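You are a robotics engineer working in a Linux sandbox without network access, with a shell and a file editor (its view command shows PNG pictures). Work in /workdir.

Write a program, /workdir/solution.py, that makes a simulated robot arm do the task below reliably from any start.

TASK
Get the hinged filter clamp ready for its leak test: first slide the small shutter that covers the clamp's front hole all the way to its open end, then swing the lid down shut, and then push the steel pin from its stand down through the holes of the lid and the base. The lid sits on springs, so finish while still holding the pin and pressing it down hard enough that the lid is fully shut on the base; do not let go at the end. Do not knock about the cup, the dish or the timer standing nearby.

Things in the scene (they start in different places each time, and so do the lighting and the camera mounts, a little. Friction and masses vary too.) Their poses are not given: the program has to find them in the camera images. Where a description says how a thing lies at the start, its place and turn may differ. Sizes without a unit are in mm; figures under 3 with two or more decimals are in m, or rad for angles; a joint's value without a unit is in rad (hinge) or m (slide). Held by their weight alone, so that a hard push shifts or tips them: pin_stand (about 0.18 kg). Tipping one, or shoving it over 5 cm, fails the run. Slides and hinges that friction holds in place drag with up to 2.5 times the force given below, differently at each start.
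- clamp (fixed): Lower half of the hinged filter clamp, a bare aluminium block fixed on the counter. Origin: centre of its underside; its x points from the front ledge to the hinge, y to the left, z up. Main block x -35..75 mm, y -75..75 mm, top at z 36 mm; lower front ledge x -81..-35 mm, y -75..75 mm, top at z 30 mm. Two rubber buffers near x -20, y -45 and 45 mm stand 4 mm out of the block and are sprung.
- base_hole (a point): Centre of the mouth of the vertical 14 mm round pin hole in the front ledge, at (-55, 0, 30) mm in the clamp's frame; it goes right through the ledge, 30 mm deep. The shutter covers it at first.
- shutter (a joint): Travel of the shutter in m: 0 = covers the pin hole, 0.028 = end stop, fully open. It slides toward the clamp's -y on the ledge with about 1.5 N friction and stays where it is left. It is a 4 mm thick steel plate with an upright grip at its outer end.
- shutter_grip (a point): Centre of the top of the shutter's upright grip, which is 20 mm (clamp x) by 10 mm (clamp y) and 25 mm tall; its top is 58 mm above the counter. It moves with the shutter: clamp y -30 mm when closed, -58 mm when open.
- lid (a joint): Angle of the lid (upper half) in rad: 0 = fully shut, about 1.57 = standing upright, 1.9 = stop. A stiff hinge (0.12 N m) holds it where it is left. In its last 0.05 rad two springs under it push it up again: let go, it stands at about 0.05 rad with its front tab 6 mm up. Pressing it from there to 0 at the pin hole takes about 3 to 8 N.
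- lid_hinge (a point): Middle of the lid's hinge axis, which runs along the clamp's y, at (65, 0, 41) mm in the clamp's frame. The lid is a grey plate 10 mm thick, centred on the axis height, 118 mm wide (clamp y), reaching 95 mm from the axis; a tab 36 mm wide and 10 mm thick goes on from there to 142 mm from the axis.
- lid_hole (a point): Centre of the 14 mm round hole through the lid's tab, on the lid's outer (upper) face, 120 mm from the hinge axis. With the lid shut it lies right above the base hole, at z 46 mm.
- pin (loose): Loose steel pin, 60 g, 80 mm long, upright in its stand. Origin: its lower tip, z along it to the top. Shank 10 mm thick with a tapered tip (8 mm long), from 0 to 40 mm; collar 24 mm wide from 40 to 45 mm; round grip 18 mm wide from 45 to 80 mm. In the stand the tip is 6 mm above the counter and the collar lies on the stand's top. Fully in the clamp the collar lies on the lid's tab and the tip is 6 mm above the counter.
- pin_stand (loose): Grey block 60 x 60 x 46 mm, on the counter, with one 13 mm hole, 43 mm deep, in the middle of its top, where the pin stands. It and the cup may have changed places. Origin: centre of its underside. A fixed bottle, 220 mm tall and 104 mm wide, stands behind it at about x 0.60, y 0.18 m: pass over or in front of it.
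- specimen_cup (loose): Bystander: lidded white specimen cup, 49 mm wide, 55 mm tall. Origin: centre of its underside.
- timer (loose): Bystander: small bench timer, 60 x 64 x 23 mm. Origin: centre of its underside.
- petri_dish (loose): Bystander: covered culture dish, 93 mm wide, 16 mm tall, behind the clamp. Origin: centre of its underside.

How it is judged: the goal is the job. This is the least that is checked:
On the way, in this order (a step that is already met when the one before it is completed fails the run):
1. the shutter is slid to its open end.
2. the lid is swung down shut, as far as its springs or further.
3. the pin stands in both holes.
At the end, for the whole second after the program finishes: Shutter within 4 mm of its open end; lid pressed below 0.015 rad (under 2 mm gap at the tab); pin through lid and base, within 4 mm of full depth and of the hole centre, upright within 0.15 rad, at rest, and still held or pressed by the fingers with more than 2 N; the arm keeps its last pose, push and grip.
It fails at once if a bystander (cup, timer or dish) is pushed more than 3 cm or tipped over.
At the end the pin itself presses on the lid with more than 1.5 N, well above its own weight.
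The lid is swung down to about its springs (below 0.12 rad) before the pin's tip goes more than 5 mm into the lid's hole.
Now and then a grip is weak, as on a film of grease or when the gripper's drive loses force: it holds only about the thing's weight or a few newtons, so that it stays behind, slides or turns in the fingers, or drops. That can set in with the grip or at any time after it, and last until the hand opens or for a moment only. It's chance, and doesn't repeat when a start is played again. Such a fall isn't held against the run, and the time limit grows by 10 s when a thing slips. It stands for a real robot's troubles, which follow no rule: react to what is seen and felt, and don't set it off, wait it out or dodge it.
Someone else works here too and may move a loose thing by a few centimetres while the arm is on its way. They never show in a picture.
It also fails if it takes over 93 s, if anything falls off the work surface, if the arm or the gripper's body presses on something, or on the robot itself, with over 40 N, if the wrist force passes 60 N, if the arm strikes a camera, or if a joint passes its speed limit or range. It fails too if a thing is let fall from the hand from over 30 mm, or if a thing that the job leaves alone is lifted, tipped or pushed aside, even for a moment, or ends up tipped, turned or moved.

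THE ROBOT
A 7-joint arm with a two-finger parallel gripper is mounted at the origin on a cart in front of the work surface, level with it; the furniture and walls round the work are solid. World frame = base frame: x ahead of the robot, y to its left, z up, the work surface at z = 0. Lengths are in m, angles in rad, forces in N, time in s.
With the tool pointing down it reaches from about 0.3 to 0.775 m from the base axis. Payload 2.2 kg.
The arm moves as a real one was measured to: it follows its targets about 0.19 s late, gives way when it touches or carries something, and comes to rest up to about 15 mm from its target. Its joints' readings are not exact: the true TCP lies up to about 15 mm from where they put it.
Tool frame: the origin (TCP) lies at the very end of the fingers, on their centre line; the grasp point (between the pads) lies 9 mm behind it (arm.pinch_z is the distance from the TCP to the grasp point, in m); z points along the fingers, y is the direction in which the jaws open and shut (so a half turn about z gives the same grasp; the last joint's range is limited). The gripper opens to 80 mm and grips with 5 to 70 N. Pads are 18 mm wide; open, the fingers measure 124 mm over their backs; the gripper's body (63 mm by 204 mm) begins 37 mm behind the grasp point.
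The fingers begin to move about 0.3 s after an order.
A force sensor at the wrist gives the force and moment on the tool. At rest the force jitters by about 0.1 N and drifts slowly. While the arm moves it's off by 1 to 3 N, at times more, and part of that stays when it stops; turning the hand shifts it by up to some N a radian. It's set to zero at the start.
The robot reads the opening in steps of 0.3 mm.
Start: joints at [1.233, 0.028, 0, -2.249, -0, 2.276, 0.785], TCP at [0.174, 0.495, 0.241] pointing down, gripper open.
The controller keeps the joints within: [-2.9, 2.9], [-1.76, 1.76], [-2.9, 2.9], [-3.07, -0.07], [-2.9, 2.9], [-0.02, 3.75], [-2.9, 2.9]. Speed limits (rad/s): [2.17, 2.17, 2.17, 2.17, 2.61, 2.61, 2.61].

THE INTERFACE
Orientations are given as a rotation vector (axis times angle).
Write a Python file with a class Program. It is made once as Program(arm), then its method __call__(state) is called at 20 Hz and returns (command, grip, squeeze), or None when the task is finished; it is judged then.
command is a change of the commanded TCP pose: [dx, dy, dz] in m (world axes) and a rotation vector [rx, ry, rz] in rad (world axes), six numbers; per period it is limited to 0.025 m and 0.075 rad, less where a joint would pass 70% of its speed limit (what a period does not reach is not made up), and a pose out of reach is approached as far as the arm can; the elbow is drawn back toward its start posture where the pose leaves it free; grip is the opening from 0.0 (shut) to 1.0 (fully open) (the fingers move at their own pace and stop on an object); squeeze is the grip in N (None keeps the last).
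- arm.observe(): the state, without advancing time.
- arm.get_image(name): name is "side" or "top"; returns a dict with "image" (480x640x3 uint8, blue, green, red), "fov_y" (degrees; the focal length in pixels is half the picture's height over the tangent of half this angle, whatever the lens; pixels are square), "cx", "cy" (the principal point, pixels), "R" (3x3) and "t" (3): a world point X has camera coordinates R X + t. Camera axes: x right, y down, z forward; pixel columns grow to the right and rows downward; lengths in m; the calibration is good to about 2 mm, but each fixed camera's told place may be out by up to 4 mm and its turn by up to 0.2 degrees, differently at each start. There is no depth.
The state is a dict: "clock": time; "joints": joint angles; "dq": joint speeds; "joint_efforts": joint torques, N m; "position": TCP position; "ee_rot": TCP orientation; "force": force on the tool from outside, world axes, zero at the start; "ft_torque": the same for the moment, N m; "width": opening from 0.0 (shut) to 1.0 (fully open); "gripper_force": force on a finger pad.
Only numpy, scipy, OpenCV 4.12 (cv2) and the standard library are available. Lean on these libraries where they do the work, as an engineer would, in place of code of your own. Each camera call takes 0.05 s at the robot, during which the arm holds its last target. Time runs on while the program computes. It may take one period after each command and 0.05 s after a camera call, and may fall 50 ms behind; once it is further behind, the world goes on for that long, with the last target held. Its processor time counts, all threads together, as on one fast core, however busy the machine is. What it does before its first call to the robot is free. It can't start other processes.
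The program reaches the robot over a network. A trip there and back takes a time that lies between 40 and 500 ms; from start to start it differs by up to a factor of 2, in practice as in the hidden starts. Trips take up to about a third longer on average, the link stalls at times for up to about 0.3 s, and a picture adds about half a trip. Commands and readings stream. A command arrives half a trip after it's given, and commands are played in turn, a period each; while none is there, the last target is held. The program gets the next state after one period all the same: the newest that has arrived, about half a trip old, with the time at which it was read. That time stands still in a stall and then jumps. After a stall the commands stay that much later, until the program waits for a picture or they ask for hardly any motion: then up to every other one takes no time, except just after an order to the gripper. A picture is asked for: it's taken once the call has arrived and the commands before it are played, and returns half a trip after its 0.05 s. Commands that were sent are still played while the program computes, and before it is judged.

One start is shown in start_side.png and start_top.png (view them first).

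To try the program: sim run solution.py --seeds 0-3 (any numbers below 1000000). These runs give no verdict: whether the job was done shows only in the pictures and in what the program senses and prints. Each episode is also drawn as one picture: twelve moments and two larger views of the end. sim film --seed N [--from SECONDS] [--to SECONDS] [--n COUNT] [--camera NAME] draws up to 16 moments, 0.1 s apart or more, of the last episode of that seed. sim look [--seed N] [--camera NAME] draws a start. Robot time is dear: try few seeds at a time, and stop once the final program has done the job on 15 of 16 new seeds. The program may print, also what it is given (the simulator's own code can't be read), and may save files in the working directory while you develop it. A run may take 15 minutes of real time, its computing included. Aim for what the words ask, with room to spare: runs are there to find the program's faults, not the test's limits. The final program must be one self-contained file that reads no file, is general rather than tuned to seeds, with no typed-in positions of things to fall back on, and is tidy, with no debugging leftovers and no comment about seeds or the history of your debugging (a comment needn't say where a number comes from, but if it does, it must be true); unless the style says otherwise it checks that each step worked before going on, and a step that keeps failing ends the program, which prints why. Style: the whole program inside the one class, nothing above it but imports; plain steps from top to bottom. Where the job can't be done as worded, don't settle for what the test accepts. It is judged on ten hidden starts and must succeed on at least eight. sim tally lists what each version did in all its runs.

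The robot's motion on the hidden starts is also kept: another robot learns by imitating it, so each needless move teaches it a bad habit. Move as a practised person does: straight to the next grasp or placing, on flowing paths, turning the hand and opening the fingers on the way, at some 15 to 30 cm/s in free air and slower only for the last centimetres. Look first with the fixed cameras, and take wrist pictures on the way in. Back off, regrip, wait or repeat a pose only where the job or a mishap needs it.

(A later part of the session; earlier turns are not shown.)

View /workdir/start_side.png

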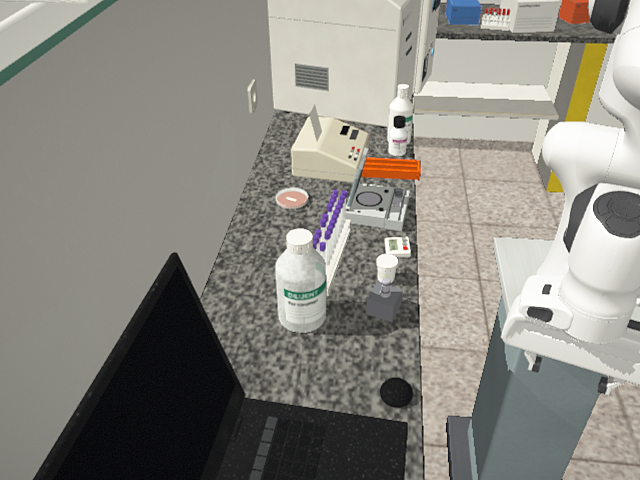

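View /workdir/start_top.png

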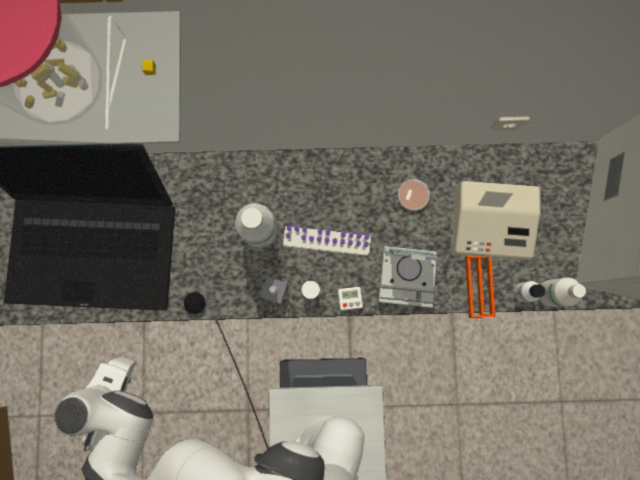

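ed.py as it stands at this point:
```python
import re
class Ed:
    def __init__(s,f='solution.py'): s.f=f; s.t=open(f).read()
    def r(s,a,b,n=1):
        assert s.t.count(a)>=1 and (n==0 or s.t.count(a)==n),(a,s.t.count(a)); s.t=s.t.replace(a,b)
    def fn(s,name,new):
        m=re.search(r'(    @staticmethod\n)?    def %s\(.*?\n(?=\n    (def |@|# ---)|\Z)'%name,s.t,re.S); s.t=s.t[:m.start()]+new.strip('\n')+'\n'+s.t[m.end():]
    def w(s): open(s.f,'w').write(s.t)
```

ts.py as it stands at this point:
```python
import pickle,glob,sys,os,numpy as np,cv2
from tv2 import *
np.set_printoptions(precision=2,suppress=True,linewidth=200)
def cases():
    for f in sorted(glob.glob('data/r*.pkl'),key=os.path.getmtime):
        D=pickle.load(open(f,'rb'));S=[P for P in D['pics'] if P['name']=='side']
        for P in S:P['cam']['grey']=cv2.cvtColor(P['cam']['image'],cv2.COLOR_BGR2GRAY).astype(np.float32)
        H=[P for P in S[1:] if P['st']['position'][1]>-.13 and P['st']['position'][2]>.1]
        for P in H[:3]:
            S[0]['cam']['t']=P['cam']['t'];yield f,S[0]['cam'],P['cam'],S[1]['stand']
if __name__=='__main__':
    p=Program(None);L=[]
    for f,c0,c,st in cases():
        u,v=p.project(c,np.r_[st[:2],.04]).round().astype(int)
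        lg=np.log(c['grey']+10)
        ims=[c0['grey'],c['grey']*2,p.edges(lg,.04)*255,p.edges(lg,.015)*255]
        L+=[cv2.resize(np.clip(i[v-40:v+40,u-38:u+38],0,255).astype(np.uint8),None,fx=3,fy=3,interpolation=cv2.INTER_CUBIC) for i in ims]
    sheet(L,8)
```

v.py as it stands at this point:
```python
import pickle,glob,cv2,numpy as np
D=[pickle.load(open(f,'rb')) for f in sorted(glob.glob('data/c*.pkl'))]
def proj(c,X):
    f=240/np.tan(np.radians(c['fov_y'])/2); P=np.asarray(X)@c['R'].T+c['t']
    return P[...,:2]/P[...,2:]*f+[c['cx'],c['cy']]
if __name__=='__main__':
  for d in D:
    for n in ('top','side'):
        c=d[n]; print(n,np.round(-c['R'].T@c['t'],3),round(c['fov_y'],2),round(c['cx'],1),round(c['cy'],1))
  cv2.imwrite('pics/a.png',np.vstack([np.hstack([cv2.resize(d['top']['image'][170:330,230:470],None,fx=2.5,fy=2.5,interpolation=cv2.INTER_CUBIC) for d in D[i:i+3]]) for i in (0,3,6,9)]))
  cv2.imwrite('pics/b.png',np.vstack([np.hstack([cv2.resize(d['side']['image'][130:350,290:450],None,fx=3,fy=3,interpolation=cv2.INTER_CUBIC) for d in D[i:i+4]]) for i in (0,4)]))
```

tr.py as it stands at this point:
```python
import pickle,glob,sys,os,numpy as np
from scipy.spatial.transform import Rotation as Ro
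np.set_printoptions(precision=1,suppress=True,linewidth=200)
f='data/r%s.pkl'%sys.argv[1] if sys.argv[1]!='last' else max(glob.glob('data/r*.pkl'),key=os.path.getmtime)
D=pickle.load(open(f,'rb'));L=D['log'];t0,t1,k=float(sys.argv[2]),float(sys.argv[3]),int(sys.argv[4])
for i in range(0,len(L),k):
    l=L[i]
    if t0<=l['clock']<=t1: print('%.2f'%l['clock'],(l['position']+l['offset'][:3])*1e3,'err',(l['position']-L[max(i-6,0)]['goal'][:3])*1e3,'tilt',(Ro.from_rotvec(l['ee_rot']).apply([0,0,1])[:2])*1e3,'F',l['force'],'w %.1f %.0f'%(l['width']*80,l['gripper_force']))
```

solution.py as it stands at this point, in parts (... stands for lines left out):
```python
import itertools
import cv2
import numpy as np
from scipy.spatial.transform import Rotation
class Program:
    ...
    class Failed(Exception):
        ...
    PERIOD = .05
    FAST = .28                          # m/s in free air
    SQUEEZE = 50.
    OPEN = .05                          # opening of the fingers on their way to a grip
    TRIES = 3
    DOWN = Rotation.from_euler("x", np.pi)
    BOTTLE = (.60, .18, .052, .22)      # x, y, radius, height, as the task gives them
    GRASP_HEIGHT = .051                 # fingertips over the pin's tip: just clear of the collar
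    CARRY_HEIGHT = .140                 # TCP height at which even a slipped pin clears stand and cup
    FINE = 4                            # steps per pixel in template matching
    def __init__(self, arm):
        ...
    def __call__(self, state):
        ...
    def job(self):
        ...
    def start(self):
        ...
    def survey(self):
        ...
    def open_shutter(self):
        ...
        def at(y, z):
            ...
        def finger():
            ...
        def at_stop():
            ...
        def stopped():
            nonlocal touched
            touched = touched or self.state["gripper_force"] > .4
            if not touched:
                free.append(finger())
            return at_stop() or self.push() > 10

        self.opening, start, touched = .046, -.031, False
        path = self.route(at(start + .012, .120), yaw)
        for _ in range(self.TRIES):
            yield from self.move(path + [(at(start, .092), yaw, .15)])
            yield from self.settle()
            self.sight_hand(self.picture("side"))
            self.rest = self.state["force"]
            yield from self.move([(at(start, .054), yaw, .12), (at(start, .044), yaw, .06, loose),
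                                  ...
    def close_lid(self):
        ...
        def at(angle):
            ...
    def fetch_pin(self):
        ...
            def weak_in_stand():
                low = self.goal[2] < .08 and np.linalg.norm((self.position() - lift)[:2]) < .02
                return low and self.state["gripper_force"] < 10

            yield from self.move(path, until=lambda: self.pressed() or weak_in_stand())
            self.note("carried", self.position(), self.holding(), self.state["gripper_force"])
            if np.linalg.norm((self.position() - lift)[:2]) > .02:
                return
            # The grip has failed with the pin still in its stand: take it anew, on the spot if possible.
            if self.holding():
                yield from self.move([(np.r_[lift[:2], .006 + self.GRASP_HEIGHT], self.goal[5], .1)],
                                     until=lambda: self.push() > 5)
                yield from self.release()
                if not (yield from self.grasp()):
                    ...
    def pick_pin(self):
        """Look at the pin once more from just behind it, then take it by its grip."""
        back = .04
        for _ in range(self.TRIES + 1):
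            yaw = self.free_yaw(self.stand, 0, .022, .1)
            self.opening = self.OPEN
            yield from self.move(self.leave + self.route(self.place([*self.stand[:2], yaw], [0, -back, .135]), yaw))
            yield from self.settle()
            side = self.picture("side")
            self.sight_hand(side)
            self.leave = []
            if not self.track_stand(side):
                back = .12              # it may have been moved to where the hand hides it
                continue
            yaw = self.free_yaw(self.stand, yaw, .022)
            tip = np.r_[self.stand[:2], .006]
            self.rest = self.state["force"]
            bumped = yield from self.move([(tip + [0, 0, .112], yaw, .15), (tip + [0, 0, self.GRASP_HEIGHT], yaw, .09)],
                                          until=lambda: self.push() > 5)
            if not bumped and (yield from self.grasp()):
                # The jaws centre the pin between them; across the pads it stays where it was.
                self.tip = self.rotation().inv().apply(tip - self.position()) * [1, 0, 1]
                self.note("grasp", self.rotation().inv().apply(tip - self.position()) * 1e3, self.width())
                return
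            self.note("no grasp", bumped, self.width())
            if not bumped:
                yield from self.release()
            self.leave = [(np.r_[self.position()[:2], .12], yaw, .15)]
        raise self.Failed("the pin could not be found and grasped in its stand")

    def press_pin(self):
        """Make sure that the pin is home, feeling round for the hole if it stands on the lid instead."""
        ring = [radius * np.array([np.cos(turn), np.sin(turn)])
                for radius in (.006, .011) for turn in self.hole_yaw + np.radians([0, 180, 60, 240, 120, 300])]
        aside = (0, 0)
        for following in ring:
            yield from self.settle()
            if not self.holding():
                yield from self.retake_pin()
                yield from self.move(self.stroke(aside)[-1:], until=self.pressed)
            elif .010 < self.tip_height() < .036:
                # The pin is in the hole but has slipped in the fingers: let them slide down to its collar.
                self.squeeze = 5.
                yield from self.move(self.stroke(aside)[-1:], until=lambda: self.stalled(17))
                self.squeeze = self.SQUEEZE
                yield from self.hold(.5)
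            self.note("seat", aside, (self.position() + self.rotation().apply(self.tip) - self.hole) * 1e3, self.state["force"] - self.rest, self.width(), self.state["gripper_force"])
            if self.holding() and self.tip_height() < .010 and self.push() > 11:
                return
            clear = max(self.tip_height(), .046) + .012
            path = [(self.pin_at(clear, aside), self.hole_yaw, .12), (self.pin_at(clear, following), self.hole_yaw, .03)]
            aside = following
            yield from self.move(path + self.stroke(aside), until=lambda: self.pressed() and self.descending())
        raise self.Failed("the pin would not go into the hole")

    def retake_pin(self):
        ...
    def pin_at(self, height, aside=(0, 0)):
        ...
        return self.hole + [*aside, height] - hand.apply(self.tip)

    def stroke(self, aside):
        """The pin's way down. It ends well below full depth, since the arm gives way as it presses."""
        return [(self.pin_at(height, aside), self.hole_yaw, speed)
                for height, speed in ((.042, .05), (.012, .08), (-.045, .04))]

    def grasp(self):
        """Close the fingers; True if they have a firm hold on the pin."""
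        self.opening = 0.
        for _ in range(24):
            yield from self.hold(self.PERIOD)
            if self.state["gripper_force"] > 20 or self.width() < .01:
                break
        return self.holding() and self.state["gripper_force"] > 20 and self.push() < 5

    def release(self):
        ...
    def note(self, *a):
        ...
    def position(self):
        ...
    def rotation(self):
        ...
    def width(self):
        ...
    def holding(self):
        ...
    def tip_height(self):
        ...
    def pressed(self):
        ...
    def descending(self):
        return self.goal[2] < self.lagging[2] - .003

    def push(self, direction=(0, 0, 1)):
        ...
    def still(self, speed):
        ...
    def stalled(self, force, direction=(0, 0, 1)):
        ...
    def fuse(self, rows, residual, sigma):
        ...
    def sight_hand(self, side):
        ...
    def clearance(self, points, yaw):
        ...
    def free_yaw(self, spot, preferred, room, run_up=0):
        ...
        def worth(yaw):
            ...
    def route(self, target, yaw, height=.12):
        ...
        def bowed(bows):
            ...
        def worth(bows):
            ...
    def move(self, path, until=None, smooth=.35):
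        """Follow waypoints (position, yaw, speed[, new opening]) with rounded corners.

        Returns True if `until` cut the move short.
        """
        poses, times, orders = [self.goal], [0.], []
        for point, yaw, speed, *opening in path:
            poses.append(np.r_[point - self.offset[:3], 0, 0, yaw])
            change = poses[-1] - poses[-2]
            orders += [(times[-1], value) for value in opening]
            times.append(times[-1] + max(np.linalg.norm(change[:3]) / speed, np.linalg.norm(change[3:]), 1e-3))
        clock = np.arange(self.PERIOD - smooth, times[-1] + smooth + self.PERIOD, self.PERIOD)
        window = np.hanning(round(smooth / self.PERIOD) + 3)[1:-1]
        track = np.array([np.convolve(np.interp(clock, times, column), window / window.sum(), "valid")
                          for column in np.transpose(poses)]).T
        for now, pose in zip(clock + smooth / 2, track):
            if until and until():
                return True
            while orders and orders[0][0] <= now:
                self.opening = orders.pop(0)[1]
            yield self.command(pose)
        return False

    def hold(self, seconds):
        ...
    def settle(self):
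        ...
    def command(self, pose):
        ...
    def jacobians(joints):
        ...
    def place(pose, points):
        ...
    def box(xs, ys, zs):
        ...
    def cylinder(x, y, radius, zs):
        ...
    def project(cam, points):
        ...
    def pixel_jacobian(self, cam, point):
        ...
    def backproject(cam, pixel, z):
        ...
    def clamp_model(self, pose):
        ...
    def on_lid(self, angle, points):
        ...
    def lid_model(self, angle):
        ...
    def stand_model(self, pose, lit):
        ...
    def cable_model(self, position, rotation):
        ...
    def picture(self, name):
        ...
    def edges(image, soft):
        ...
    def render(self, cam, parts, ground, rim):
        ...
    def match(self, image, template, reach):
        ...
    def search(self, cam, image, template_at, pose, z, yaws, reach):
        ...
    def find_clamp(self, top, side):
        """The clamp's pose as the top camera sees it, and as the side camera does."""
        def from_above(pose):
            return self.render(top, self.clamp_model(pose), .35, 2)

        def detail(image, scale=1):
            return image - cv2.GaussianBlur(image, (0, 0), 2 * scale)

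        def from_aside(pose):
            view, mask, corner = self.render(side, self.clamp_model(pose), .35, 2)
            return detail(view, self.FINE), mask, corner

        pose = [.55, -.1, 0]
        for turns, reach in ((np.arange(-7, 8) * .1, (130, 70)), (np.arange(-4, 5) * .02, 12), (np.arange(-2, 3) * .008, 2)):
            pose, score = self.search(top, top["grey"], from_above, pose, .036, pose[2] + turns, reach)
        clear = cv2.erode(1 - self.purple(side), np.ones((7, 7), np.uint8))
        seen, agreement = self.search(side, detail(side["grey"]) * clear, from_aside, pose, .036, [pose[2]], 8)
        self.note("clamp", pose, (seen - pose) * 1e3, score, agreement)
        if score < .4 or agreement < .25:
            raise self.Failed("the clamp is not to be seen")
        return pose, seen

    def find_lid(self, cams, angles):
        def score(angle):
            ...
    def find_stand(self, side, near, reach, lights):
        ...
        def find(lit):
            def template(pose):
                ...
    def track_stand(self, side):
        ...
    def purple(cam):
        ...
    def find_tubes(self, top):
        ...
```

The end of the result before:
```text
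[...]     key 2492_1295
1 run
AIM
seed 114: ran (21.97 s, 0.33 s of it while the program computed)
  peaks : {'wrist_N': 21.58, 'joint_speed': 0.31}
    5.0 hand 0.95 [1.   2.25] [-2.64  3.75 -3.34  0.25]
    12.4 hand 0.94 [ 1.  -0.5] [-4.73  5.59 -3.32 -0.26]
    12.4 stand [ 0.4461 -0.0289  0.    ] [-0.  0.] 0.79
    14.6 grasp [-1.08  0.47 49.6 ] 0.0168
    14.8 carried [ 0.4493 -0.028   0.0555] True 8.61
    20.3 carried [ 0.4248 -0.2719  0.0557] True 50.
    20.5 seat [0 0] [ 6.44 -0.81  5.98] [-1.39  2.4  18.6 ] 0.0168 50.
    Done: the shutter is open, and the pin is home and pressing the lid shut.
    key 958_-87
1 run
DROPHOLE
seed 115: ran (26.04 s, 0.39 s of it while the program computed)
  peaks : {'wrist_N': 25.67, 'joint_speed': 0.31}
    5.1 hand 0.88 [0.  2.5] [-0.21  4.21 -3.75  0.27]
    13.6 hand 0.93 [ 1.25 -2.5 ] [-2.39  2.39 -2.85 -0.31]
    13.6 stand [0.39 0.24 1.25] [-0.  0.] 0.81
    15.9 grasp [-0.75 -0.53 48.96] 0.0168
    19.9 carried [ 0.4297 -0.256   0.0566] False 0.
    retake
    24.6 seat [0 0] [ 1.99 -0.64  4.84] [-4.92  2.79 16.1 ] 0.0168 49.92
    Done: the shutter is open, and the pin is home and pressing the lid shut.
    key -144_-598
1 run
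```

```bash
cd /workdir; python3 - <<'E'
from ed import *
e=Ed()
e.r('''                yield from self.retake_pin()
                yield from self.move(self.stroke(aside)[-1:], until=self.pressed)
''','''                yield from self.retake_pin()
''')
e.r('''                self.squeeze = 5.
                yield from self.move(self.stroke(aside)[-1:], until=lambda: self.stalled(17))
                self.squeeze = self.SQUEEZE
                yield from self.hold(.5)
''','''                self.squeeze = 5.
                yield from self.hold(.6)
                yield from self.move(self.stroke(aside)[-1:], until=lambda: self.stalled(17))
                self.squeeze = self.SQUEEZE
                yield from self.hold(.5)
            if not self.pressed():
                yield from self.move(self.stroke(aside)[-1:], until=self.pressed)
                yield from self.settle()
''')
e.r('''                                     until=lambda: self.push() > 5)
                yield from self.release()
                if not''','''                                     until=lambda: self.push() > 5 or not self.holding())
            if self.holding():
                yield from self.release()
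                if not''')
e.r('''            yield from self.settle()
            self.sight_hand(self.picture("side"))
            self.rest = self.state["force"]
''','''            yield from self.look()
''')
e.r('''            yield from self.settle()
            side = self.picture("side")
            self.sight_hand(side)
''','''            side = yield from self.look()
''')
e.r('''            self.rest = self.state["force"]
            bumped''','''            bumped''')
e.r('''    def grasp(self):''','''    def look(self):
        """Take a side picture from a pause in free air, and take bearings of the hand; returns the picture."""
        yield from self.settle()
        side = self.picture("side")
        self.sight_hand(side)
        self.rest = self.state["force"]
        short = self.goal[:3] - self.state["position"]
        if np.linalg.norm(short) > .009:    # more than friction explains: the arm has dropped part of an order
            self.note("resync", short)
            self.sent = (self.sent[0] - short, self.sent[1])
        return side

    def grasp(self):''')
e.r('''            change = poses[-1] - poses[-2]
''','''            change = poses[-1] - poses[-2]
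            speed *= np.interp(np.hypot(*point[:2]), [.68, .78], [1, .45])      # the joints race near full reach
''')
e.w()
E
cat > inj.sh <<'E'
cat solution.py devtail.py > inj.py; printf '\nB2=Program\nclass Program(B2):\n%s\n' "$2" >> inj.py; sim run inj.py --seeds $1 | grep -v -e drawn -e printed: -e ' clamp ' | sed -e 's/(forces smoothed.*limit)//'
E
echo LOW; sh inj.sh 113 "    GRASP_HEIGHT=.071
    def pick_pin(s):
        yield from super().pick_pin(); s.tip[2]-=.02"
echo FAR; sh inj.sh 107 "    def survey(s):
        super().survey(); print(s.lid); s.lid=1.89"; python3 tr.py last 7.5 12.5 4; sed -n 1,300p solution.py
```

```text
LOW
seed 113: ran (23.46 s, 0.34 s of it while the program computed)
  peaks : {'wrist_N': 29.69, 'joint_speed': 0.27}
    5.4 hand 0.96 [-2.75  1.75] [ 6.37  3.3  -2.95  0.2 ]
    7.1 shutter -0.0034 0.0313 10.29 2.83 0.0131
    10.6 lid True -0.002 13.93
    14.0 hand 0.9 [ 2.75 -1.  ] [ 1.51  4.8  -3.1  -0.5 ]
    14.0 stand [0.4787 0.2267 0.    ] [0. 0.] 0.7
    16.0 grasp [-0.26 -0.69 68.94] 0.0166
    19.6 carried [ 0.4219 -0.263   0.0744] True 50.
    22.0 seat [0 0] [ 1.14 -0.18  1.59] [-5.32  3.86 26.79] 0.0168 56.18
    Done: the shutter is open, and the pin is home and pressing the lid shut.
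    key 2492_1295
1 run
FAR
seed 107: ran (24.47 s, 0.37 s of it while the program computed)
  peaks : {'wrist_N': 22.09, 'joint_speed': 0.41}
    1.6500000000000004
    5.6 hand 0.94 [-1.25  2.  ] [ 2.8   3.59 -3.08  0.22]
    7.4 shutter -0.004 0.0289 9.68 2.17 0.0131
    12.4 lid True -0.0031 14.62
    16.0 hand 0.92 [ 2.25 -2.5 ] [-1.33  3.37 -3.7  -0.83]
    16.0 stand [0.4002 0.2563 0.4636] [0. 0.] 0.83
    18.2 grasp [-0.63 -0.71 48.95] 0.0168
    22.8 carried [ 0.5396 -0.2646  0.0558] True 50.
    23.0 seat [0 0] [-0.66 -0.68  6.62] [-5.99  2.26 19.33] 0.0168 50.01
    Done: the shutter is open, and the pin is home and pressing the lid shut.
    key -1847_-1538
1 run
7.69 [ 546.4 -323.5   44.8] err [-7.4 32.9 -1.1] tilt [-27.7  50.3] F [-6.8 15.7  3. ] w 13.1 8
7.88 [ 546.4 -323.1   44.7] err [-5.1 18.6 -2.5] tilt [-29.3  45.7] F [-4.7  9.7  2.7] w 13.1 5
8.09 [ 548.1 -322.8   50.2] err [ -3.4   2.  -19.2] tilt [-14.8  20. ] F [-1.1  1.3 -2.3] w 13.1 1
8.29 [ 560.7 -318.4   83. ] err [-11.8  -5.8 -19. ] tilt [-2.9 10.2] F [-1.2 -0.1 -0.4] w 13.1 0
8.49 [ 588.4 -301.9  122.9] err [-13.8  -6.   -9.4] tilt [ 3.5 12. ] F [ 0.  -0.3  0.3] w 1.0 0
8.68 [ 614.8 -283.2  151.8] err [-16.9  -4.  -10.6] tilt [ 4.2 13.7] F [0.4 0.  0.5] w 0.5 0
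8.89 [ 642.7 -263.6  186.2] err [-17.5  -0.   -3.1] tilt [ 3.5 15. ] F [-0.   0.3  1.2] w 0.5 0
9.09 [ 667.9 -252.   202.6] err [-14.    2.1   6.4] tilt [ 4.7 13.2] F [0.  0.1 0.7] w 0.5 0
9.29 [ 687.5 -245.3  200.8] err [-13.8   1.5   4.5] tilt [ 1.5 12.9] F [-0.4  0.4 -0.5] w 0.5 0
9.49 [ 706.  -238.9  198.3] err [-14.2   0.6   2.3] tilt [-2.2 13.4] F [0.2 0.5 0.4] w 0.5 0
9.68 [ 721.8 -233.3  195.9] err [-8.6  2.4  7.2] tilt [-1.6 11.4] F [0.1 0.3 0.5] w 0.5 0
9.88 [ 728.7 -232.9  182.6] err [-2.3  2.6  9. ] tilt [-0.6  6.6] F [-0.2 -0.  -0.5] w 0.5 0
10.09 [ 730.  -234.   164.3] err [-0.9  1.5  6.2] tilt [-0.1  2.7] F [-0.   0.3 -0.3] w 0.5 0
10.29 [ 729.4 -234.3  149.4] err [2.3 1.8 4.1] tilt [0.1 0.8] F [ 0.  -0.2 -0.3] w 0.5 0
10.49 [ 722.1 -236.9  139.9] err [15.5  2.3 -4.5] tilt [ 3.8 -2.3] F [ 0.5  0.4 -0.4] w 0.5 0
10.68 [ 704.8 -243.   140.3] err [23.6 -0.  -6.6] tilt [ 5.2 -2.6] F [ 0.1 -0.4 -0.5] w 0.5 0
10.88 [ 680.3 -248.6  144.9] err [25.  -1.8 -2.6] tilt [ 5.7 -1.6] F [1.3 0.3 0.1] w 0.5 1
11.09 [ 652.9 -252.2  144. ] err [25.1 -1.3  3.4] tilt [11.3 -3. ] F [1.8 0.2 1.3] w 0.5 1
11.29 [ 625.2 -255.8  135.3] err [22.9 -1.1  9.5] tilt [12.5 -3.3] F [ 0.8 -0.2  1.3] w 0.5 1
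11.47 [ 600.8 -258.8  118.9] err [19.  -1.1 14.3] tilt [11.3 -3.6] F [ 1.6 -0.5  1.1] w 0.5 1
11.69 [ 578.4 -260.4   93.1] err [10.5 -0.6 14.7] tilt [10.7 -5.3] F [ 0.6 -0.7  0.9] w 0.5 1
11.89 [ 566.7 -260.5   67.2] err [ 5.1  0.2 13.8] tilt [ 8.4 -6.7] F [ 0.8 -0.4  0.9] w 0.5 1
12.09 [ 563.1 -260.4   49.4] err [2.3 0.5 8.7] tilt [ 6.9 -7.8] F [-2.3  1.3  9.4] w 0.5 5
12.29 [ 563.1 -260.4   49.2] err [ 2.3  0.5 18.4] tilt [ 6.9 -7.8] F [-3.2  2.2 11.3] w 0.5 6
12.48 [ 562.9 -260.4   46.2] err [ 2.3  0.6 28.2] tilt [ 6.6 -7.6] F [-4.1  2.4 17. ] w 0.5 8
import itertools

import cv2
import numpy as np
from scipy.spatial.transform import Rotation


class Program:
    """Opens the clamp's shutter, swings its lid shut and presses the pin home.

    Things are found by matching rendered models with the pictures. The arm's readings are tied
    to those positions by seeing the gripper's cable in the side camera and by the contacts that
    the job brings anyway: the shutter's end stop and the shut lid.
    """

    class Failed(Exception):
        """A step cannot be done; the text says why."""

    PERIOD = .05
    FAST = .28                          # m/s in free air
    SQUEEZE = 50.
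    OPEN = .05                          # opening of the fingers on their way to a grip
    TRIES = 3
    DOWN = Rotation.from_euler("x", np.pi)
    BOTTLE = (.60, .18, .052, .22)      # x, y, radius, height, as the task gives them
    GRASP_HEIGHT = .051                 # fingertips over the pin's tip: just clear of the collar
    CARRY_HEIGHT = .140                 # TCP height at which even a slipped pin clears stand and cup
    FINE = 4                            # steps per pixel in template matching

    def __init__(self, arm):
        cv2.setNumThreads(1)
        self.arm = arm
        self.opening, self.squeeze = .08, self.SQUEEZE
        self.camera_shift = {"top": np.zeros(3), "side": np.zeros(3)}
        # Seen minus read TCP position (m) and the cable's row bias (pixels), with their covariance.
        self.offset = np.zeros(4)
        self.offset_cov = np.diag([.008, .007, .005, .8]) ** 2
        self.slide = np.zeros(7)        # way in which each joint last slid, -1 to 1
        self.rest = np.zeros(3)         # what the force sensor last read in free air
        self.load = 0.                  # smoothed downward push
        self.leave = []                 # waypoints away from the last step, which the next one starts with
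        self.recent = []                # the last few distinct states
        self.steps = self.job()

    def __call__(self, state):
        self.state = state
        if not self.recent or state["clock"] > self.recent[-1]["clock"]:
            self.recent = self.recent[-2:] + [state]
        try:
            return next(self.steps, None)
        except self.Failed as reason:
            print("Stopped:", reason)
            return None

    # ------------------------------------------------------------------ the job
    def job(self):
        self.start()
        self.survey()
        yield from self.open_shutter()
        yield from self.close_lid()
        yield from self.fetch_pin()
        yield from self.press_pin()
        print("Done: the shutter is open, and the pin is home and pressing the lid shut.")

    def start(self):
        """Take the arm's first pose as its target. A pose is a position and a turn away from DOWN."""
        self.goal = np.r_[self.state["position"], (self.rotation() * self.DOWN.inv()).as_rotvec()]
        self.lagging = self.goal
        self.sent = (self.state["position"], self.rotation())
        self.posture = self.state["joints"]

    def survey(self):
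        """Find the clamp, the lid, the pin and the tall tubes, and make the two cameras agree."""
        top, side = self.picture("top"), self.picture("side")
        from_top, from_side = self.find_clamp(top, side)
        self.clamp = (from_top + from_side) / 2
        for name, cam, seen in (("top", top, from_top), ("side", side, from_side)):
            self.camera_shift[name] = np.r_[(self.clamp - seen)[:2], 0]
            cam["t"] = cam["t"] - cam["R"] @ self.camera_shift[name]
        self.lid = self.find_lid((top, side), np.arange(1.25, 1.91, .04))
        self.stand, score = self.find_stand(side, [.47, .15], (70, 110), [1])
        if score < .4:
            raise self.Failed("the pin's stand is not to be seen")
        self.obstacles = np.vstack([self.BOTTLE, self.find_tubes(top)])
        self.hole = self.place(self.clamp, [-.055, 0, 0])
        self.hole_yaw = self.free_yaw(self.hole, self.clamp[2], .013)

    def open_shutter(self):
        """Close the fingers loosely round the shutter's grip and draw it to the end stop."""
        yaw = self.clamp[2]
        opens = np.array([np.sin(yaw), -np.cos(yaw), 0])
        loose = .013
        end = -.053 - loose / 2
        free = []                       # where the pushing finger was before it met the grip

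        def at(y, z):
            return self.place(self.clamp, [-.055, y, z])

        def finger():
            return self.position() @ opens - self.width() / 2

        def at_stop():
            return self.width() < loose + .002 and self.stalled(6, -opens)

        def stopped():
            nonlocal touched
            touched = touched or self.state["gripper_force"] > .4
            if not touched:
                free.append(finger())
            return at_stop() or self.push() > 10

        self.opening, start, touched = .046, -.031, False
        path = self.route(at(start + .012, .120), yaw)
        for _ in range(self.TRIES):
            yield from self.move(path + [(at(start, .092), yaw, .15)])
            yield from self.look()
            yield from self.move([(at(start, .054), yaw, .12), (at(start, .044), yaw, .06, loose),
                                  (at(end - .045, .044), yaw, .06)], until=stopped)
            miss = at(-.053, 0) @ opens - finger()
            travel = finger() - free[-1] if free else 0
            self.note("shutter", miss, travel, self.push(-opens), self.push(), self.width())
            if at_stop() and travel > .019 and abs(miss) < .018 and self.position()[2] < .056:
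                self.fuse([*opens, 0], miss, .0005)
                self.leave = [(at(end - .003, .046), yaw, .2), (at(end - .003, .078), yaw, .2)]
                return
            self.opening, start = .06, -.044      # wide enough for the grip wherever it now stands
            path = [(np.r_[self.position()[:2], .092], yaw, .15)]
        raise self.Failed("the shutter was not felt to slide all the way to its end stop")

    def close_lid(self):
        """Reach over the lid with shut fingers, sweep it down and press until it lies on the base."""
        yaw = self.clamp[2]

        def at(angle):
            return self.place(self.clamp, self.on_lid(angle, [.108, 0, .005]) + [.009, 0, 0])

        path = self.leave
        for _ in range(self.TRIES):
            tip, touch = self.on_lid(self.lid, [[.142, 0, .005], [.108, 0, .005]])
            behind, over = max(tip[0], touch[0]) + .024, tip[2] + .022
            path += [(self.place(self.clamp, [tip[0] - .045, -.015, over]), yaw, self.FAST, 0.),
                     (self.place(self.clamp, [behind, 0, over]), yaw, .2),
                     (self.place(self.clamp, [behind, 0, touch[2]]), yaw, .15)]
            for angle in np.linspace(np.clip(self.lid - .1, .05, 1.47), .05, 12):
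                path.append((at(angle), np.interp(angle, [.45, 1.1], [self.hole_yaw, yaw]), .15))
            path.append((at(0) - [0, 0, .05], self.hole_yaw, .05))
            pressed = yield from self.move(path, until=lambda: self.stalled(13) or self.push() > 25)
            miss = .046 - self.position()[2]
            self.note("lid", pressed, miss, self.push())
            self.leave = [(self.position() + [0, 0, .05], self.hole_yaw, .2)]
            if pressed and abs(miss) < .007:
                self.fuse([0, 0, 1, 0], miss, .0007)
                return
            yield from self.move(self.leave + [(self.place(self.clamp, [-.13, 0, .21]), yaw, self.FAST)])
            self.lid = self.find_lid((self.picture("top"), self.picture("side")), np.arange(.05, 1.91, .05))
            path = []
        raise self.Failed("the lid was not felt to come down on the base")

    def fetch_pin(self):
        """Take the pin from its stand and bring it down onto the clamp's hole."""
        at_clamp = self.offset, self.offset_cov
        for _ in range(self.TRIES + 1):
            if not self.holding():
                self.offset_cov = self.offset_cov + np.diag([.005, .004, .001, .3]) ** 2
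                yield from self.pick_pin()
            lift = np.r_[self.goal[:2], self.CARRY_HEIGHT]
            self.offset, self.offset_cov = at_clamp
            lift[:2] += self.offset[:2]
            over = np.r_[self.pin_at(0)[:2], self.CARRY_HEIGHT]
            path = [(lift, self.goal[5], .16), *self.route(over, self.hole_yaw, self.CARRY_HEIGHT),
                    (self.pin_at(.066), self.hole_yaw, .10), *self.stroke((0, 0))]

            def weak_in_stand():
                low = self.goal[2] < .08 and np.linalg.norm((self.position() - lift)[:2]) < .02
                return low and self.state["gripper_force"] < 10

            yield from self.move(path, until=lambda: self.pressed() or weak_in_stand())
            self.note("carried", self.position(), self.holding(), self.state["gripper_force"])
            if np.linalg.norm((self.position() - lift)[:2]) > .02:
                return
            # The grip has failed with the pin still in its stand: take it anew, on the spot if possible.
            if self.holding():
                yield from self.move([(np.r_[lift[:2], .006 + self.GRASP_HEIGHT], self.goal[5], .1)],
                                     until=lambda: self.push() > 5 or not self.holding())
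            if self.holding():
                yield from self.release()
                if not (yield from self.grasp()):
                    yield from self.release()
            self.leave = [(lift, self.goal[5], .2)]
        raise self.Failed("the pin keeps slipping out of the fingers")

    def pick_pin(self):
        """Look at the pin once more from just behind it, then take it by its grip."""
        back = .04
        for _ in range(self.TRIES + 1):
            yaw = self.free_yaw(self.stand, 0, .022, .1)
            self.opening = self.OPEN
            yield from self.move(self.leave + self.route(self.place([*self.stand[:2], yaw], [0, -back, .135]), yaw))
            side = yield from self.look()
            self.leave = []
            if not self.track_stand(side):
                back = .12              # it may have been moved to where the hand hides it
                continue
            yaw = self.free_yaw(self.stand, yaw, .022)
            tip = np.r_[self.stand[:2], .006]
            bumped = yield from self.move([(tip + [0, 0, .112], yaw, .15), (tip + [0, 0, self.GRASP_HEIGHT], yaw, .09)],
                                          until=lambda: self.push() > 5)
            if not bumped and (yield from self.grasp()):
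                # The jaws centre the pin between them; across the pads it stays where it was.
                self.tip = self.rotation().inv().apply(tip - self.position()) * [1, 0, 1]
                self.note("grasp", self.rotation().inv().apply(tip - self.position()) * 1e3, self.width())
                return
            self.note("no grasp", bumped, self.width())
            if not bumped:
                yield from self.release()
            self.leave = [(np.r_[self.position()[:2], .12], yaw, .15)]
        raise self.Failed("the pin could not be found and grasped in its stand")

    def press_pin(self):
        """Make sure that the pin is home, feeling round for the hole if it stands on the lid instead."""
        ring = [radius * np.array([np.cos(turn), np.sin(turn)])
                for radius in (.006, .011) for turn in self.hole_yaw + np.radians([0, 180, 60, 240, 120, 300])]
        aside = (0, 0)
        for following in ring:
            yield from self.settle()
            if not self.holding():
                yield from self.retake_pin()
            elif .010 < self.tip_height() < .036:
                # The pin is in the hole but has slipped in the fingers: let them slide down to its collar.
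                self.squeeze = 5.
                yield from self.hold(.6)
                yield from self.move(self.stroke(aside)[-1:], until=lambda: self.stalled(17))
                self.squeeze = self.SQUEEZE
                yield from self.hold(.5)
            if not self.pressed():
                yield from self.move(self.stroke(aside)[-1:], until=self.pressed)
                yield from self.settle()
            self.note("seat", aside, (self.position() + self.rotation().apply(self.tip) - self.hole) * 1e3, self.state["force"] - self.rest, self.width(), self.state["gripper_force"])
            if self.holding() and self.tip_height() < .010 and self.push() > 11:
                return
            clear = max(self.tip_height(), .046) + .012
            path = [(self.pin_at(clear, aside), self.hole_yaw, .12), (self.pin_at(clear, following), self.hole_yaw, .03)]
            aside = following
            yield from self.move(path + self.stroke(aside), until=lambda: self.pressed() and self.descending())
        raise self.Failed("the pin would not go into the hole")

    def retake_pin(self):
        """A pin that slips out over the hole drops into it, where it can be grasped again."""
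        if np.linalg.norm((self.position() - self.pin_at(0))[:2]) < .008:
            yield from self.move([(np.r_[self.position()[:2], .105], self.hole_yaw, .12)])
            yield from self.release()
            self.tip = np.array([0, 0, self.GRASP_HEIGHT])
            bumped = yield from self.move([(self.pin_at(.010), self.hole_yaw, .08)], until=lambda: self.push() > 5)
            if not bumped and (yield from self.grasp()):
                return
        raise self.Failed("the pin fell out of the fingers and stands neither in its stand nor in the clamp")

    def pin_at(self, height, aside=(0, 0)):
        """TCP position that puts the held pin's tip at a height over the hole."""
        hand = Rotation.from_euler("z", self.hole_yaw) * self.DOWN
        return self.hole + [*aside, height] - hand.apply(self.tip)

    def stroke(self, aside):
        """The pin's way down. It ends well below full depth, since the arm gives way as it presses."""
        return [(self.pin_at(height, aside), self.hole_yaw, speed)
                for height, speed in ((.042, .05), (.012, .08), (-.045, .04))]

    def look(self):
        """Take a side picture from a pause in free air, and take bearings of the hand; returns the picture."""
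        yield from self.settle()
        side = self.picture("side")
        self.sight_hand(side)
        self.rest = self.state["force"]
        short = self.goal[:3] - self.state["position"]
        if np.linalg.norm(short) > .009:    # more than friction explains: the arm has dropped part of an order
            self.note("resync", short)
            self.sent = (self.sent[0] - short, self.sent[1])
        return side

    def grasp(self):
        """Close the fingers; True if they have a firm hold on the pin."""
        self.opening = 0.
        for _ in range(24):
            yield from self.hold(self.PERIOD)
            if self.state["gripper_force"] > 20 or self.width() < .01:
                break
        return self.holding() and self.state["gripper_force"] > 20 and self.push() < 5

    def release(self):
        self.opening = self.OPEN
        for _ in range(24):
            if self.width() > .026:
                return
            yield from self.hold(self.PERIOD)

    def note(self, *a):
        print("%.1f" % self.state["clock"], *[np.array2string(np.asarray(x), precision=4 if np.abs(x).max() < .6 else 2, suppress_small=True) if not isinstance(x, (str, bool)) else x for x in a])

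    # ------------------------------------------------------------------ what the arm feels
    def position(self):
```

```bash
cd /workdir; python3 - <<'E'
from ed import *
import re
e=Ed()
e.fn('note','@@'); e.r('\n@@\n','')
e.t=re.sub(r'^ *self\.note\(.*\n','',e.t,flags=re.M)
e.r("for _ in range(24):","for _ in range(32):",2)
e.r("pose, .036, [pose[2]], 8)","pose, .036, [pose[2]], 11)")
e.r('''        print("Done: the shutter is open, and the pin is home and pressing the lid shut.")''',
'''        print(f"Done: shutter open, pin's tip {self.tip_height() * 1000:.1f} mm over the counter, "
              f"pressing the lid shut with {self.push():.0f} N.")''')
e.r('''            def weak_in_stand():
                low = self.goal[2] < .08 and np.linalg.norm((self.position() - lift)[:2]) < .02
                return low and self.state["gripper_force"] < 10

            yield from self.move(path, until=lambda: self.pressed() or weak_in_stand())
            if np.linalg.norm((self.position() - lift)[:2]) > .02:
                return
''','''            def over_stand():
                return np.linalg.norm((self.position() - lift)[:2]) < .02

            def ended():
                if over_stand():
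                    return not self.holding() or (self.goal[2] < .085 and self.state["gripper_force"] < 10)
                return not self.holding() or (self.descending() and self.pressed())

            yield from self.move(path, until=ended)
            if not over_stand():
                return
''')
e.r('''        """Take the pin from its stand and bring it down onto the clamp's hole."""
        at_clamp''','''        """Take the pin from its stand and bring it down into the clamp's hole."""
        # The offset differs a little at the stand, so the one felt at the clamp is kept for the way back.
        at_clamp''')
e.r("        return self.goal[2] < self.lagging[2] - .003","        return self.goal[2] < self.lagging[2] - .002")
e.r('''        free = []                       # where the pushing finger was before it met the grip
''','''        touched, last_free = False, np.inf      # where the pushing finger last was before it met the grip
''')
e.r('''            nonlocal touched
''','''            nonlocal touched, last_free
''')
e.r("                free.append(finger())\n","                last_free = finger()\n")
e.r("self.opening, start, touched = .046, -.031, False","self.opening, start = .046, -.031")
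e.r("            travel = finger() - free[-1] if free else 0\n","            travel = finger() - last_free\n")
e.r('''        ring = [radius * np.array([np.cos(turn), np.sin(turn)])
                for radius in (.006, .011) for turn in self.hole_yaw + np.radians([0, 180, 60, 240, 120, 300])]
        aside = (0, 0)
        for following in ring:
            yield from self.settle()
''','''        turns = self.hole_yaw + np.radians([0, 180, 60, 240, 120, 300])
        spots = [(0, 0)] + [(radius * np.cos(turn), radius * np.sin(turn)) for radius in (.006, .011) for turn in turns]
        for before, aside in zip([None] + spots, spots):
            if before is not None:
                clear = max(self.tip_height(), .046) + .012
                yield from self.move([(self.pin_at(clear, before), self.hole_yaw, .12),
                                      (self.pin_at(clear, aside), self.hole_yaw, .03), *self.stroke(aside)],
                                     until=lambda: self.descending() and self.pressed())
            yield from self.settle()
''')
e.r('''            clear = max(self.tip_height(), .046) + .012
            path = [(self.pin_at(clear, aside), self.hole_yaw, .12), (self.pin_at(clear, following), self.hole_yaw, .03)]
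            aside = following
            yield from self.move(path + self.stroke(aside), until=lambda: self.pressed() and self.descending())
''','')
e.r("    def pin_at(self","    # ------------------------------------------------------------------ parts of the steps\n    def pin_at(self")
e.r('''        self.stand, score = self.find_stand(side, [.47, .15], (70, 110), [1])''','''        self.stand, score = self.find_stand(side, self.BENCH, (75, 150), [1])''')
e.r("        pose = [.55, -.1, 0]\n","        pose = [*self.BENCH, 0]\n")
e.r("(130, 70))","(160, 80))")
e.r("    GRASP_HEIGHT =","    BENCH = (.50, .05)                  # middle of the stretch of counter that is searched\n    GRASP_HEIGHT =")
e.w()
E
cat > tm.py <<'E'
from ts import *
import time
S=[]
for f in sorted(glob.glob('data/c*.pkl')): d=pickle.load(open(f,'rb'));S.append(d)
for f in sorted(glob.glob('data/r*.pkl')):
    P=pickle.load(open(f,'rb'))['pics'];S.append(dict(top=P[0]['cam'],side=P[1]['cam'],st=P[0]['st'],ref=[q for q in P if q['stand'] is not None][0]['stand']))
for d in S:
    p=mk(d);t=time.time();p.survey();t=time.time()-t;side=p.picture('side');a,s=p.find_stand(side,p.BENCH,(75,150),[1])
    u,v=p.project(side,np.r_[a[:2],.04]).astype(int);g=side['grey'];g[v-30:v+30,u-25:u+25]=np.random.rand(60,50)*40+60
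    b,s2=p.find_stand(side,p.BENCH,(75,150),[1])
    print('%.2f'%t,p.clamp,p.camera_shift['top'][:2]*2e3,'%.2f'%p.lid,a,'%.2f next %.2f'%(s,s2),b[:2],np.round((a-d['ref'])[:2]*1e3) if 'ref' in d else '')
E
python3 tm.py
```

```text
0.35 [ 0.52 -0.25 -0.29] [-4.43 12.13] 1.49 [0.45 0.19 0.26] 0.86 next 0.49 [ 0.65 -0.46] 
0.32 [ 0.49 -0.22  0.28] [ 1.15 -8.35] 1.61 [0.5  0.27 0.07] 0.86 next 0.41 [ 0.31 -0.79] 
0.31 [ 0.48 -0.24 -0.25] [ 2.09 12.38] 1.69 [0.54 0.29 1.04] 0.82 next 0.57 [ 0.68 -0.46] 
0.29 [ 0.49 -0.25  0.05] [-1.77 -2.85] 1.57 [0.45 0.11 1.18] 0.69 next 0.42 [ 0.68 -0.22] 
0.30 [ 0.57 -0.26 -0.25] [7.   5.18] 1.53 [0.52 0.35 1.44] 0.76 next 0.55 [ 0.59 -0.43] 
0.28 [ 0.52 -0.23 -0.13] [1.94 1.35] 1.65 [0.48 0.05 1.37] 0.84 next 0.58 [ 0.55 -0.42] 
0.28 [ 0.47 -0.26 -0.07] [-3.04  4.52] 1.57 [0.44 0.04 0.06] 0.86 next 0.50 [ 0.68 -0.47] 
0.31 [ 0.47 -0.25 -0.17] [-2.63 -0.47] 1.53 [0.49 0.18 1.44] 0.86 next 0.50 [ 0.68 -0.47] 
0.31 [ 0.47 -0.23  0.17] [ -0.13 -12.2 ] 1.41 [0.48 0.11 1.31] 0.75 next 0.47 [ 0.67 -0.48] 
0.30 [ 0.55 -0.24  0.17] [-2.42 15.4 ] 1.69 [0.43 0.13 0.46] 0.85 next 0.54 [ 0.69 -0.46] 
0.32 [ 0.51 -0.25 -0.21] [0.1  6.46] 1.49 [0.49 0.22 1.5 ] 0.86 next 0.47 [ 0.67 -0.46] 
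0.34 [ 0.52 -0.26 -0.28] [14.47 -1.31] 1.57 [0.43 0.05 0.73] 0.68 next 0.43 [ 0.67 -0.47] 
0.32 [ 0.46 -0.27  0.21] [ 5.59 -1.6 ] 1.33 [0.47 0.1  0.2 ] 0.81 next 0.32 [0.48 0.25] 
0.34 [ 0.47 -0.23 -0.19] [ 1.47 -2.19] 1.69 [0.53 0.34 1.04] 0.69 next 0.52 [ 0.69 -0.2 ] 
0.33 [ 0.59 -0.25 -0.27] [-3.5   0.96] 1.65 [ 0.42 -0.06  1.44] 0.83 next 0.46 [ 0.6  -0.43] 
0.31 [ 0.56 -0.24 -0.15] [-6.   -0.62] 1.69 [0.51 0.34 1.18] 0.63 next 0.48 [ 0.6  -0.46] 
0.31 [ 0.48 -0.25 -0.25] [-0.68 -0.08] 1.41 [0.44 0.17 0.2 ] 0.81 next 0.49 [ 0.68 -0.46] 
0.31 [ 0.45 -0.24 -0.08] [  2.5  -10.53] 1.65 [0.4  0.18 0.4 ] 0.87 next 0.49 [ 0.68 -0.48] 
0.31 [ 0.53 -0.24 -0.09] [3.36 0.38] 1.49 [0.47 0.23 1.5 ] 0.84 next 0.57 [ 0.55 -0.42] 
0.33 [ 0.54 -0.24 -0.26] [ 3.08 -3.34] 1.53 [0.46 0.   1.18] 0.87 next 0.43 [ 0.56 -0.42] 
0.32 [ 0.44 -0.26  0.01] [ 6.09 -0.5 ] 1.57 [0.48 0.09 0.79] 0.79 next 0.34 [0.48 0.24] 
0.34 [ 0.53 -0.25 -0.25] [-8.82 -0.79] 1.53 [0.45 0.12 1.18] 0.77 next 0.50 [ 0.68 -0.47] 
0.35 [ 0.53 -0.24 -0.23] [0.2 5. ] 1.37 [0.48 0.29 1.31] 0.73 next 0.53 [ 0.72 -0.27] 
0.32 [ 0.6  -0.25  0.09] [-0.98  2.35] 1.49 [0.47 0.09 0.  ] 0.83 next 0.45 [ 0.63 -0.46] 
0.31 [ 0.55 -0.26  0.  ] [  5.89 -14.55] 1.61 [0.41 0.18 1.37] 0.84 next 0.54 [ 0.59 -0.43] 
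0.31 [ 0.48 -0.25  0.13] [4.47 3.22] 1.37 [0.45 0.06 0.86] 0.83 next 0.53 [ 0.72 -0.26] 
0.30 [ 0.46 -0.29 -0.08] [0.41 6.3 ] 1.57 [0.42 0.14 0.39] 0.68 next 0.35 [ 0.59 -0.56] 
0.31 [ 0.52 -0.24 -0.1 ] [-8.38 10.86] 1.57 [0.44 0.24 1.56] 0.82 next 0.54 [ 0.55 -0.42] 
0.31 [ 0.49 -0.25  0.05] [-1.77 -2.85] 1.57 [0.45 0.11 1.18] 0.69 next 0.42 [ 0.68 -0.22] [30. 25.]
0.34 [ 0.46 -0.23 -0.29] [ -3.96 -12.62] 1.37 [0.48 0.09 1.25] 0.86 next 0.48 [ 0.69 -0.48] [-20. -39.]
0.31 [ 0.48 -0.25  0.19] [0.44 4.97] 1.33 [0.39 0.24 1.25] 0.87 next 0.27 [0.39 0.36] [-1.  0.]
0.32 [ 0.47 -0.25 -0.17] [-2.63 -0.47] 1.53 [0.49 0.18 1.44] 0.86 next 0.50 [ 0.68 -0.47] [-0.  0.]
0.31 [ 0.52 -0.23 -0.13] [1.94 1.35] 1.65 [0.48 0.05 1.37] 0.84 next 0.58 [ 0.55 -0.42] [ 0. -1.]
0.33 [ 0.59 -0.26  0.15] [2.76 6.6 ] 1.65 [0.4  0.26 0.46] 0.84 next 0.49 [ 0.66 -0.47] [-0.  0.]
0.34 [ 0.56 -0.24 -0.15] [-6.   -0.62] 1.69 [0.51 0.34 1.18] 0.63 next 0.48 [ 0.6  -0.46] [-0.  4.]
0.34 [ 0.49 -0.22  0.28] [ 1.15 -8.35] 1.61 [0.5  0.27 0.07] 0.86 next 0.41 [ 0.31 -0.79] [-0. -0.]
0.33 [ 0.48 -0.27  0.09] [ 3.55 -2.01] 1.65 [0.43 0.13 0.33] 0.73 next 0.39 [ 0.68 -0.62] [0. 1.]
0.33 [ 0.47 -0.23  0.17] [ -0.13 -12.2 ] 1.41 [0.48 0.11 1.31] 0.75 next 0.47 [ 0.67 -0.48] [-0.  1.]
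0.33 [ 0.58 -0.27 -0.13] [ -4.7  -14.36] 1.57 [0.51 0.34 0.59] 0.58 next 0.25 [ 0.6  -0.58] [-1.  4.]
0.32 [ 0.51 -0.25 -0.21] [0.1  6.46] 1.49 [0.49 0.22 1.5 ] 0.86 next 0.47 [ 0.67 -0.46] [-0. -0.]
0.33 [ 0.48 -0.24 -0.25] [ 2.09 12.38] 1.69 [0.54 0.29 1.04] 0.82 next 0.57 [ 0.68 -0.46] [-0.  1.]
0.31 [ 0.48 -0.23 -0.22] [-3.34  9.25] 1.61 [0.47 0.07 1.25] 0.85 next 0.48 [ 0.68 -0.46] [-0. -1.]
0.32 [ 0.57 -0.26 -0.25] [7.   5.18] 1.53 [0.52 0.35 1.44] 0.76 next 0.55 [ 0.59 -0.43] [-1.  3.]
0.31 [ 0.56 -0.23  0.  ] [ -3.61 -11.22] 1.41 [0.56 0.31 1.56] 0.86 next 0.50 [ 0.68 -0.47] [0. 0.]
0.32 [ 0.52 -0.26 -0.22] [ 1.53 -2.36] 1.53 [0.39 0.14 0.  ] 0.88 next 0.49 [ 0.67 -0.48] [ 0. -0.]
0.31 [ 0.55 -0.24  0.17] [-2.42 15.4 ] 1.69 [0.43 0.13 0.46] 0.85 next 0.54 [ 0.69 -0.46] [-0. -0.]
0.32 [ 0.55 -0.23 -0.17] [ 4.15 -0.6 ] 1.45 [0.55 0.36 0.4 ] 0.66 next 0.48 [ 0.67 -0.47] [-1.  4.]
0.31 [ 0.58 -0.27 -0.1 ] [ 0.21 16.98] 1.37 [0.48 0.02 1.44] 0.85 next 0.55 [ 0.6  -0.45] [-0. -0.]
0.30 [ 0.47 -0.28 -0.02] [ 3.55 -1.98] 1.33 [0.44 0.16 1.24] 0.77 next 0.41 [ 0.58 -0.46] [-0.  0.]
0.30 [ 0.45 -0.25  0.06] [-1.18 -5.06] 1.65 [0.44 0.23 0.27] 0.81 next 0.40 [ 0.31 -0.79] [0. 0.]
0.30 [ 0.47 -0.26 -0.07] [-3.04  4.52] 1.57 [0.44 0.04 0.06] 0.86 next 0.50 [ 0.68 -0.47] [0. 1.]
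0.32 [ 0.45 -0.23  0.27] [ 3.46 -3.1 ] 1.33 [0.5  0.31 0.14] 0.84 next 0.55 [ 0.72 -0.26] [0. 1.]
0.30 [ 0.53 -0.27 -0.09] [ 0.66 10.07] 1.49 [0.43 0.13 1.44] 0.83 next 0.55 [ 0.55 -0.44] [-1. -0.]
0.30 [ 0.5  -0.26 -0.09] [ 2.58 10.3 ] 1.61 [0.57 0.35 0.33] 0.74 next 0.48 [ 0.67 -0.46] [-0.  3.]
0.28 [ 0.48 -0.26  0.07] [ 3.74 -4.4 ] 1.37 [0.48 0.23 1.56] 0.87 next 0.48 [ 0.68 -0.46] [-0. -1.]
0.31 [ 0.47 -0.23 -0.19] [ 1.47 -2.19] 1.69 [0.53 0.34 1.04] 0.69 next 0.52 [ 0.69 -0.2 ] [-1.  4.]
0.29 [ 0.54 -0.27  0.01] [  8.33 -15.33] 1.57 [0.45 0.19 0.2 ] 0.72 next 0.54 [ 0.71 -0.2 ] [-0. -0.]
0.32 [ 0.52 -0.25 -0.29] [-4.43 12.13] 1.49 [0.45 0.19 0.26] 0.86 next 0.49 [ 0.65 -0.46] [ 0. -0.]
0.30 [ 0.47 -0.26  0.22] [-2.53 -5.23] 1.49 [0.45 0.08 0.06] 0.83 next 0.48 [ 0.67 -0.45] [-0. -0.]
0.32 [ 0.52 -0.25 -0.27] [3.38 8.01] 1.65 [0.4  0.19 0.53] 0.83 next 0.48 [ 0.68 -0.47] [-0.  1.]
0.33 [ 0.52 -0.26 -0.28] [14.47 -1.31] 1.57 [0.43 0.05 0.73] 0.68 next 0.43 [ 0.67 -0.47] [-0.  0.]
0.30 [ 0.48 -0.26  0.12] [7.32 5.49] 1.45 [ 0.45 -0.03  0.  ] 0.83 next 0.50 [ 0.68 -0.47] [-0. -1.]
```

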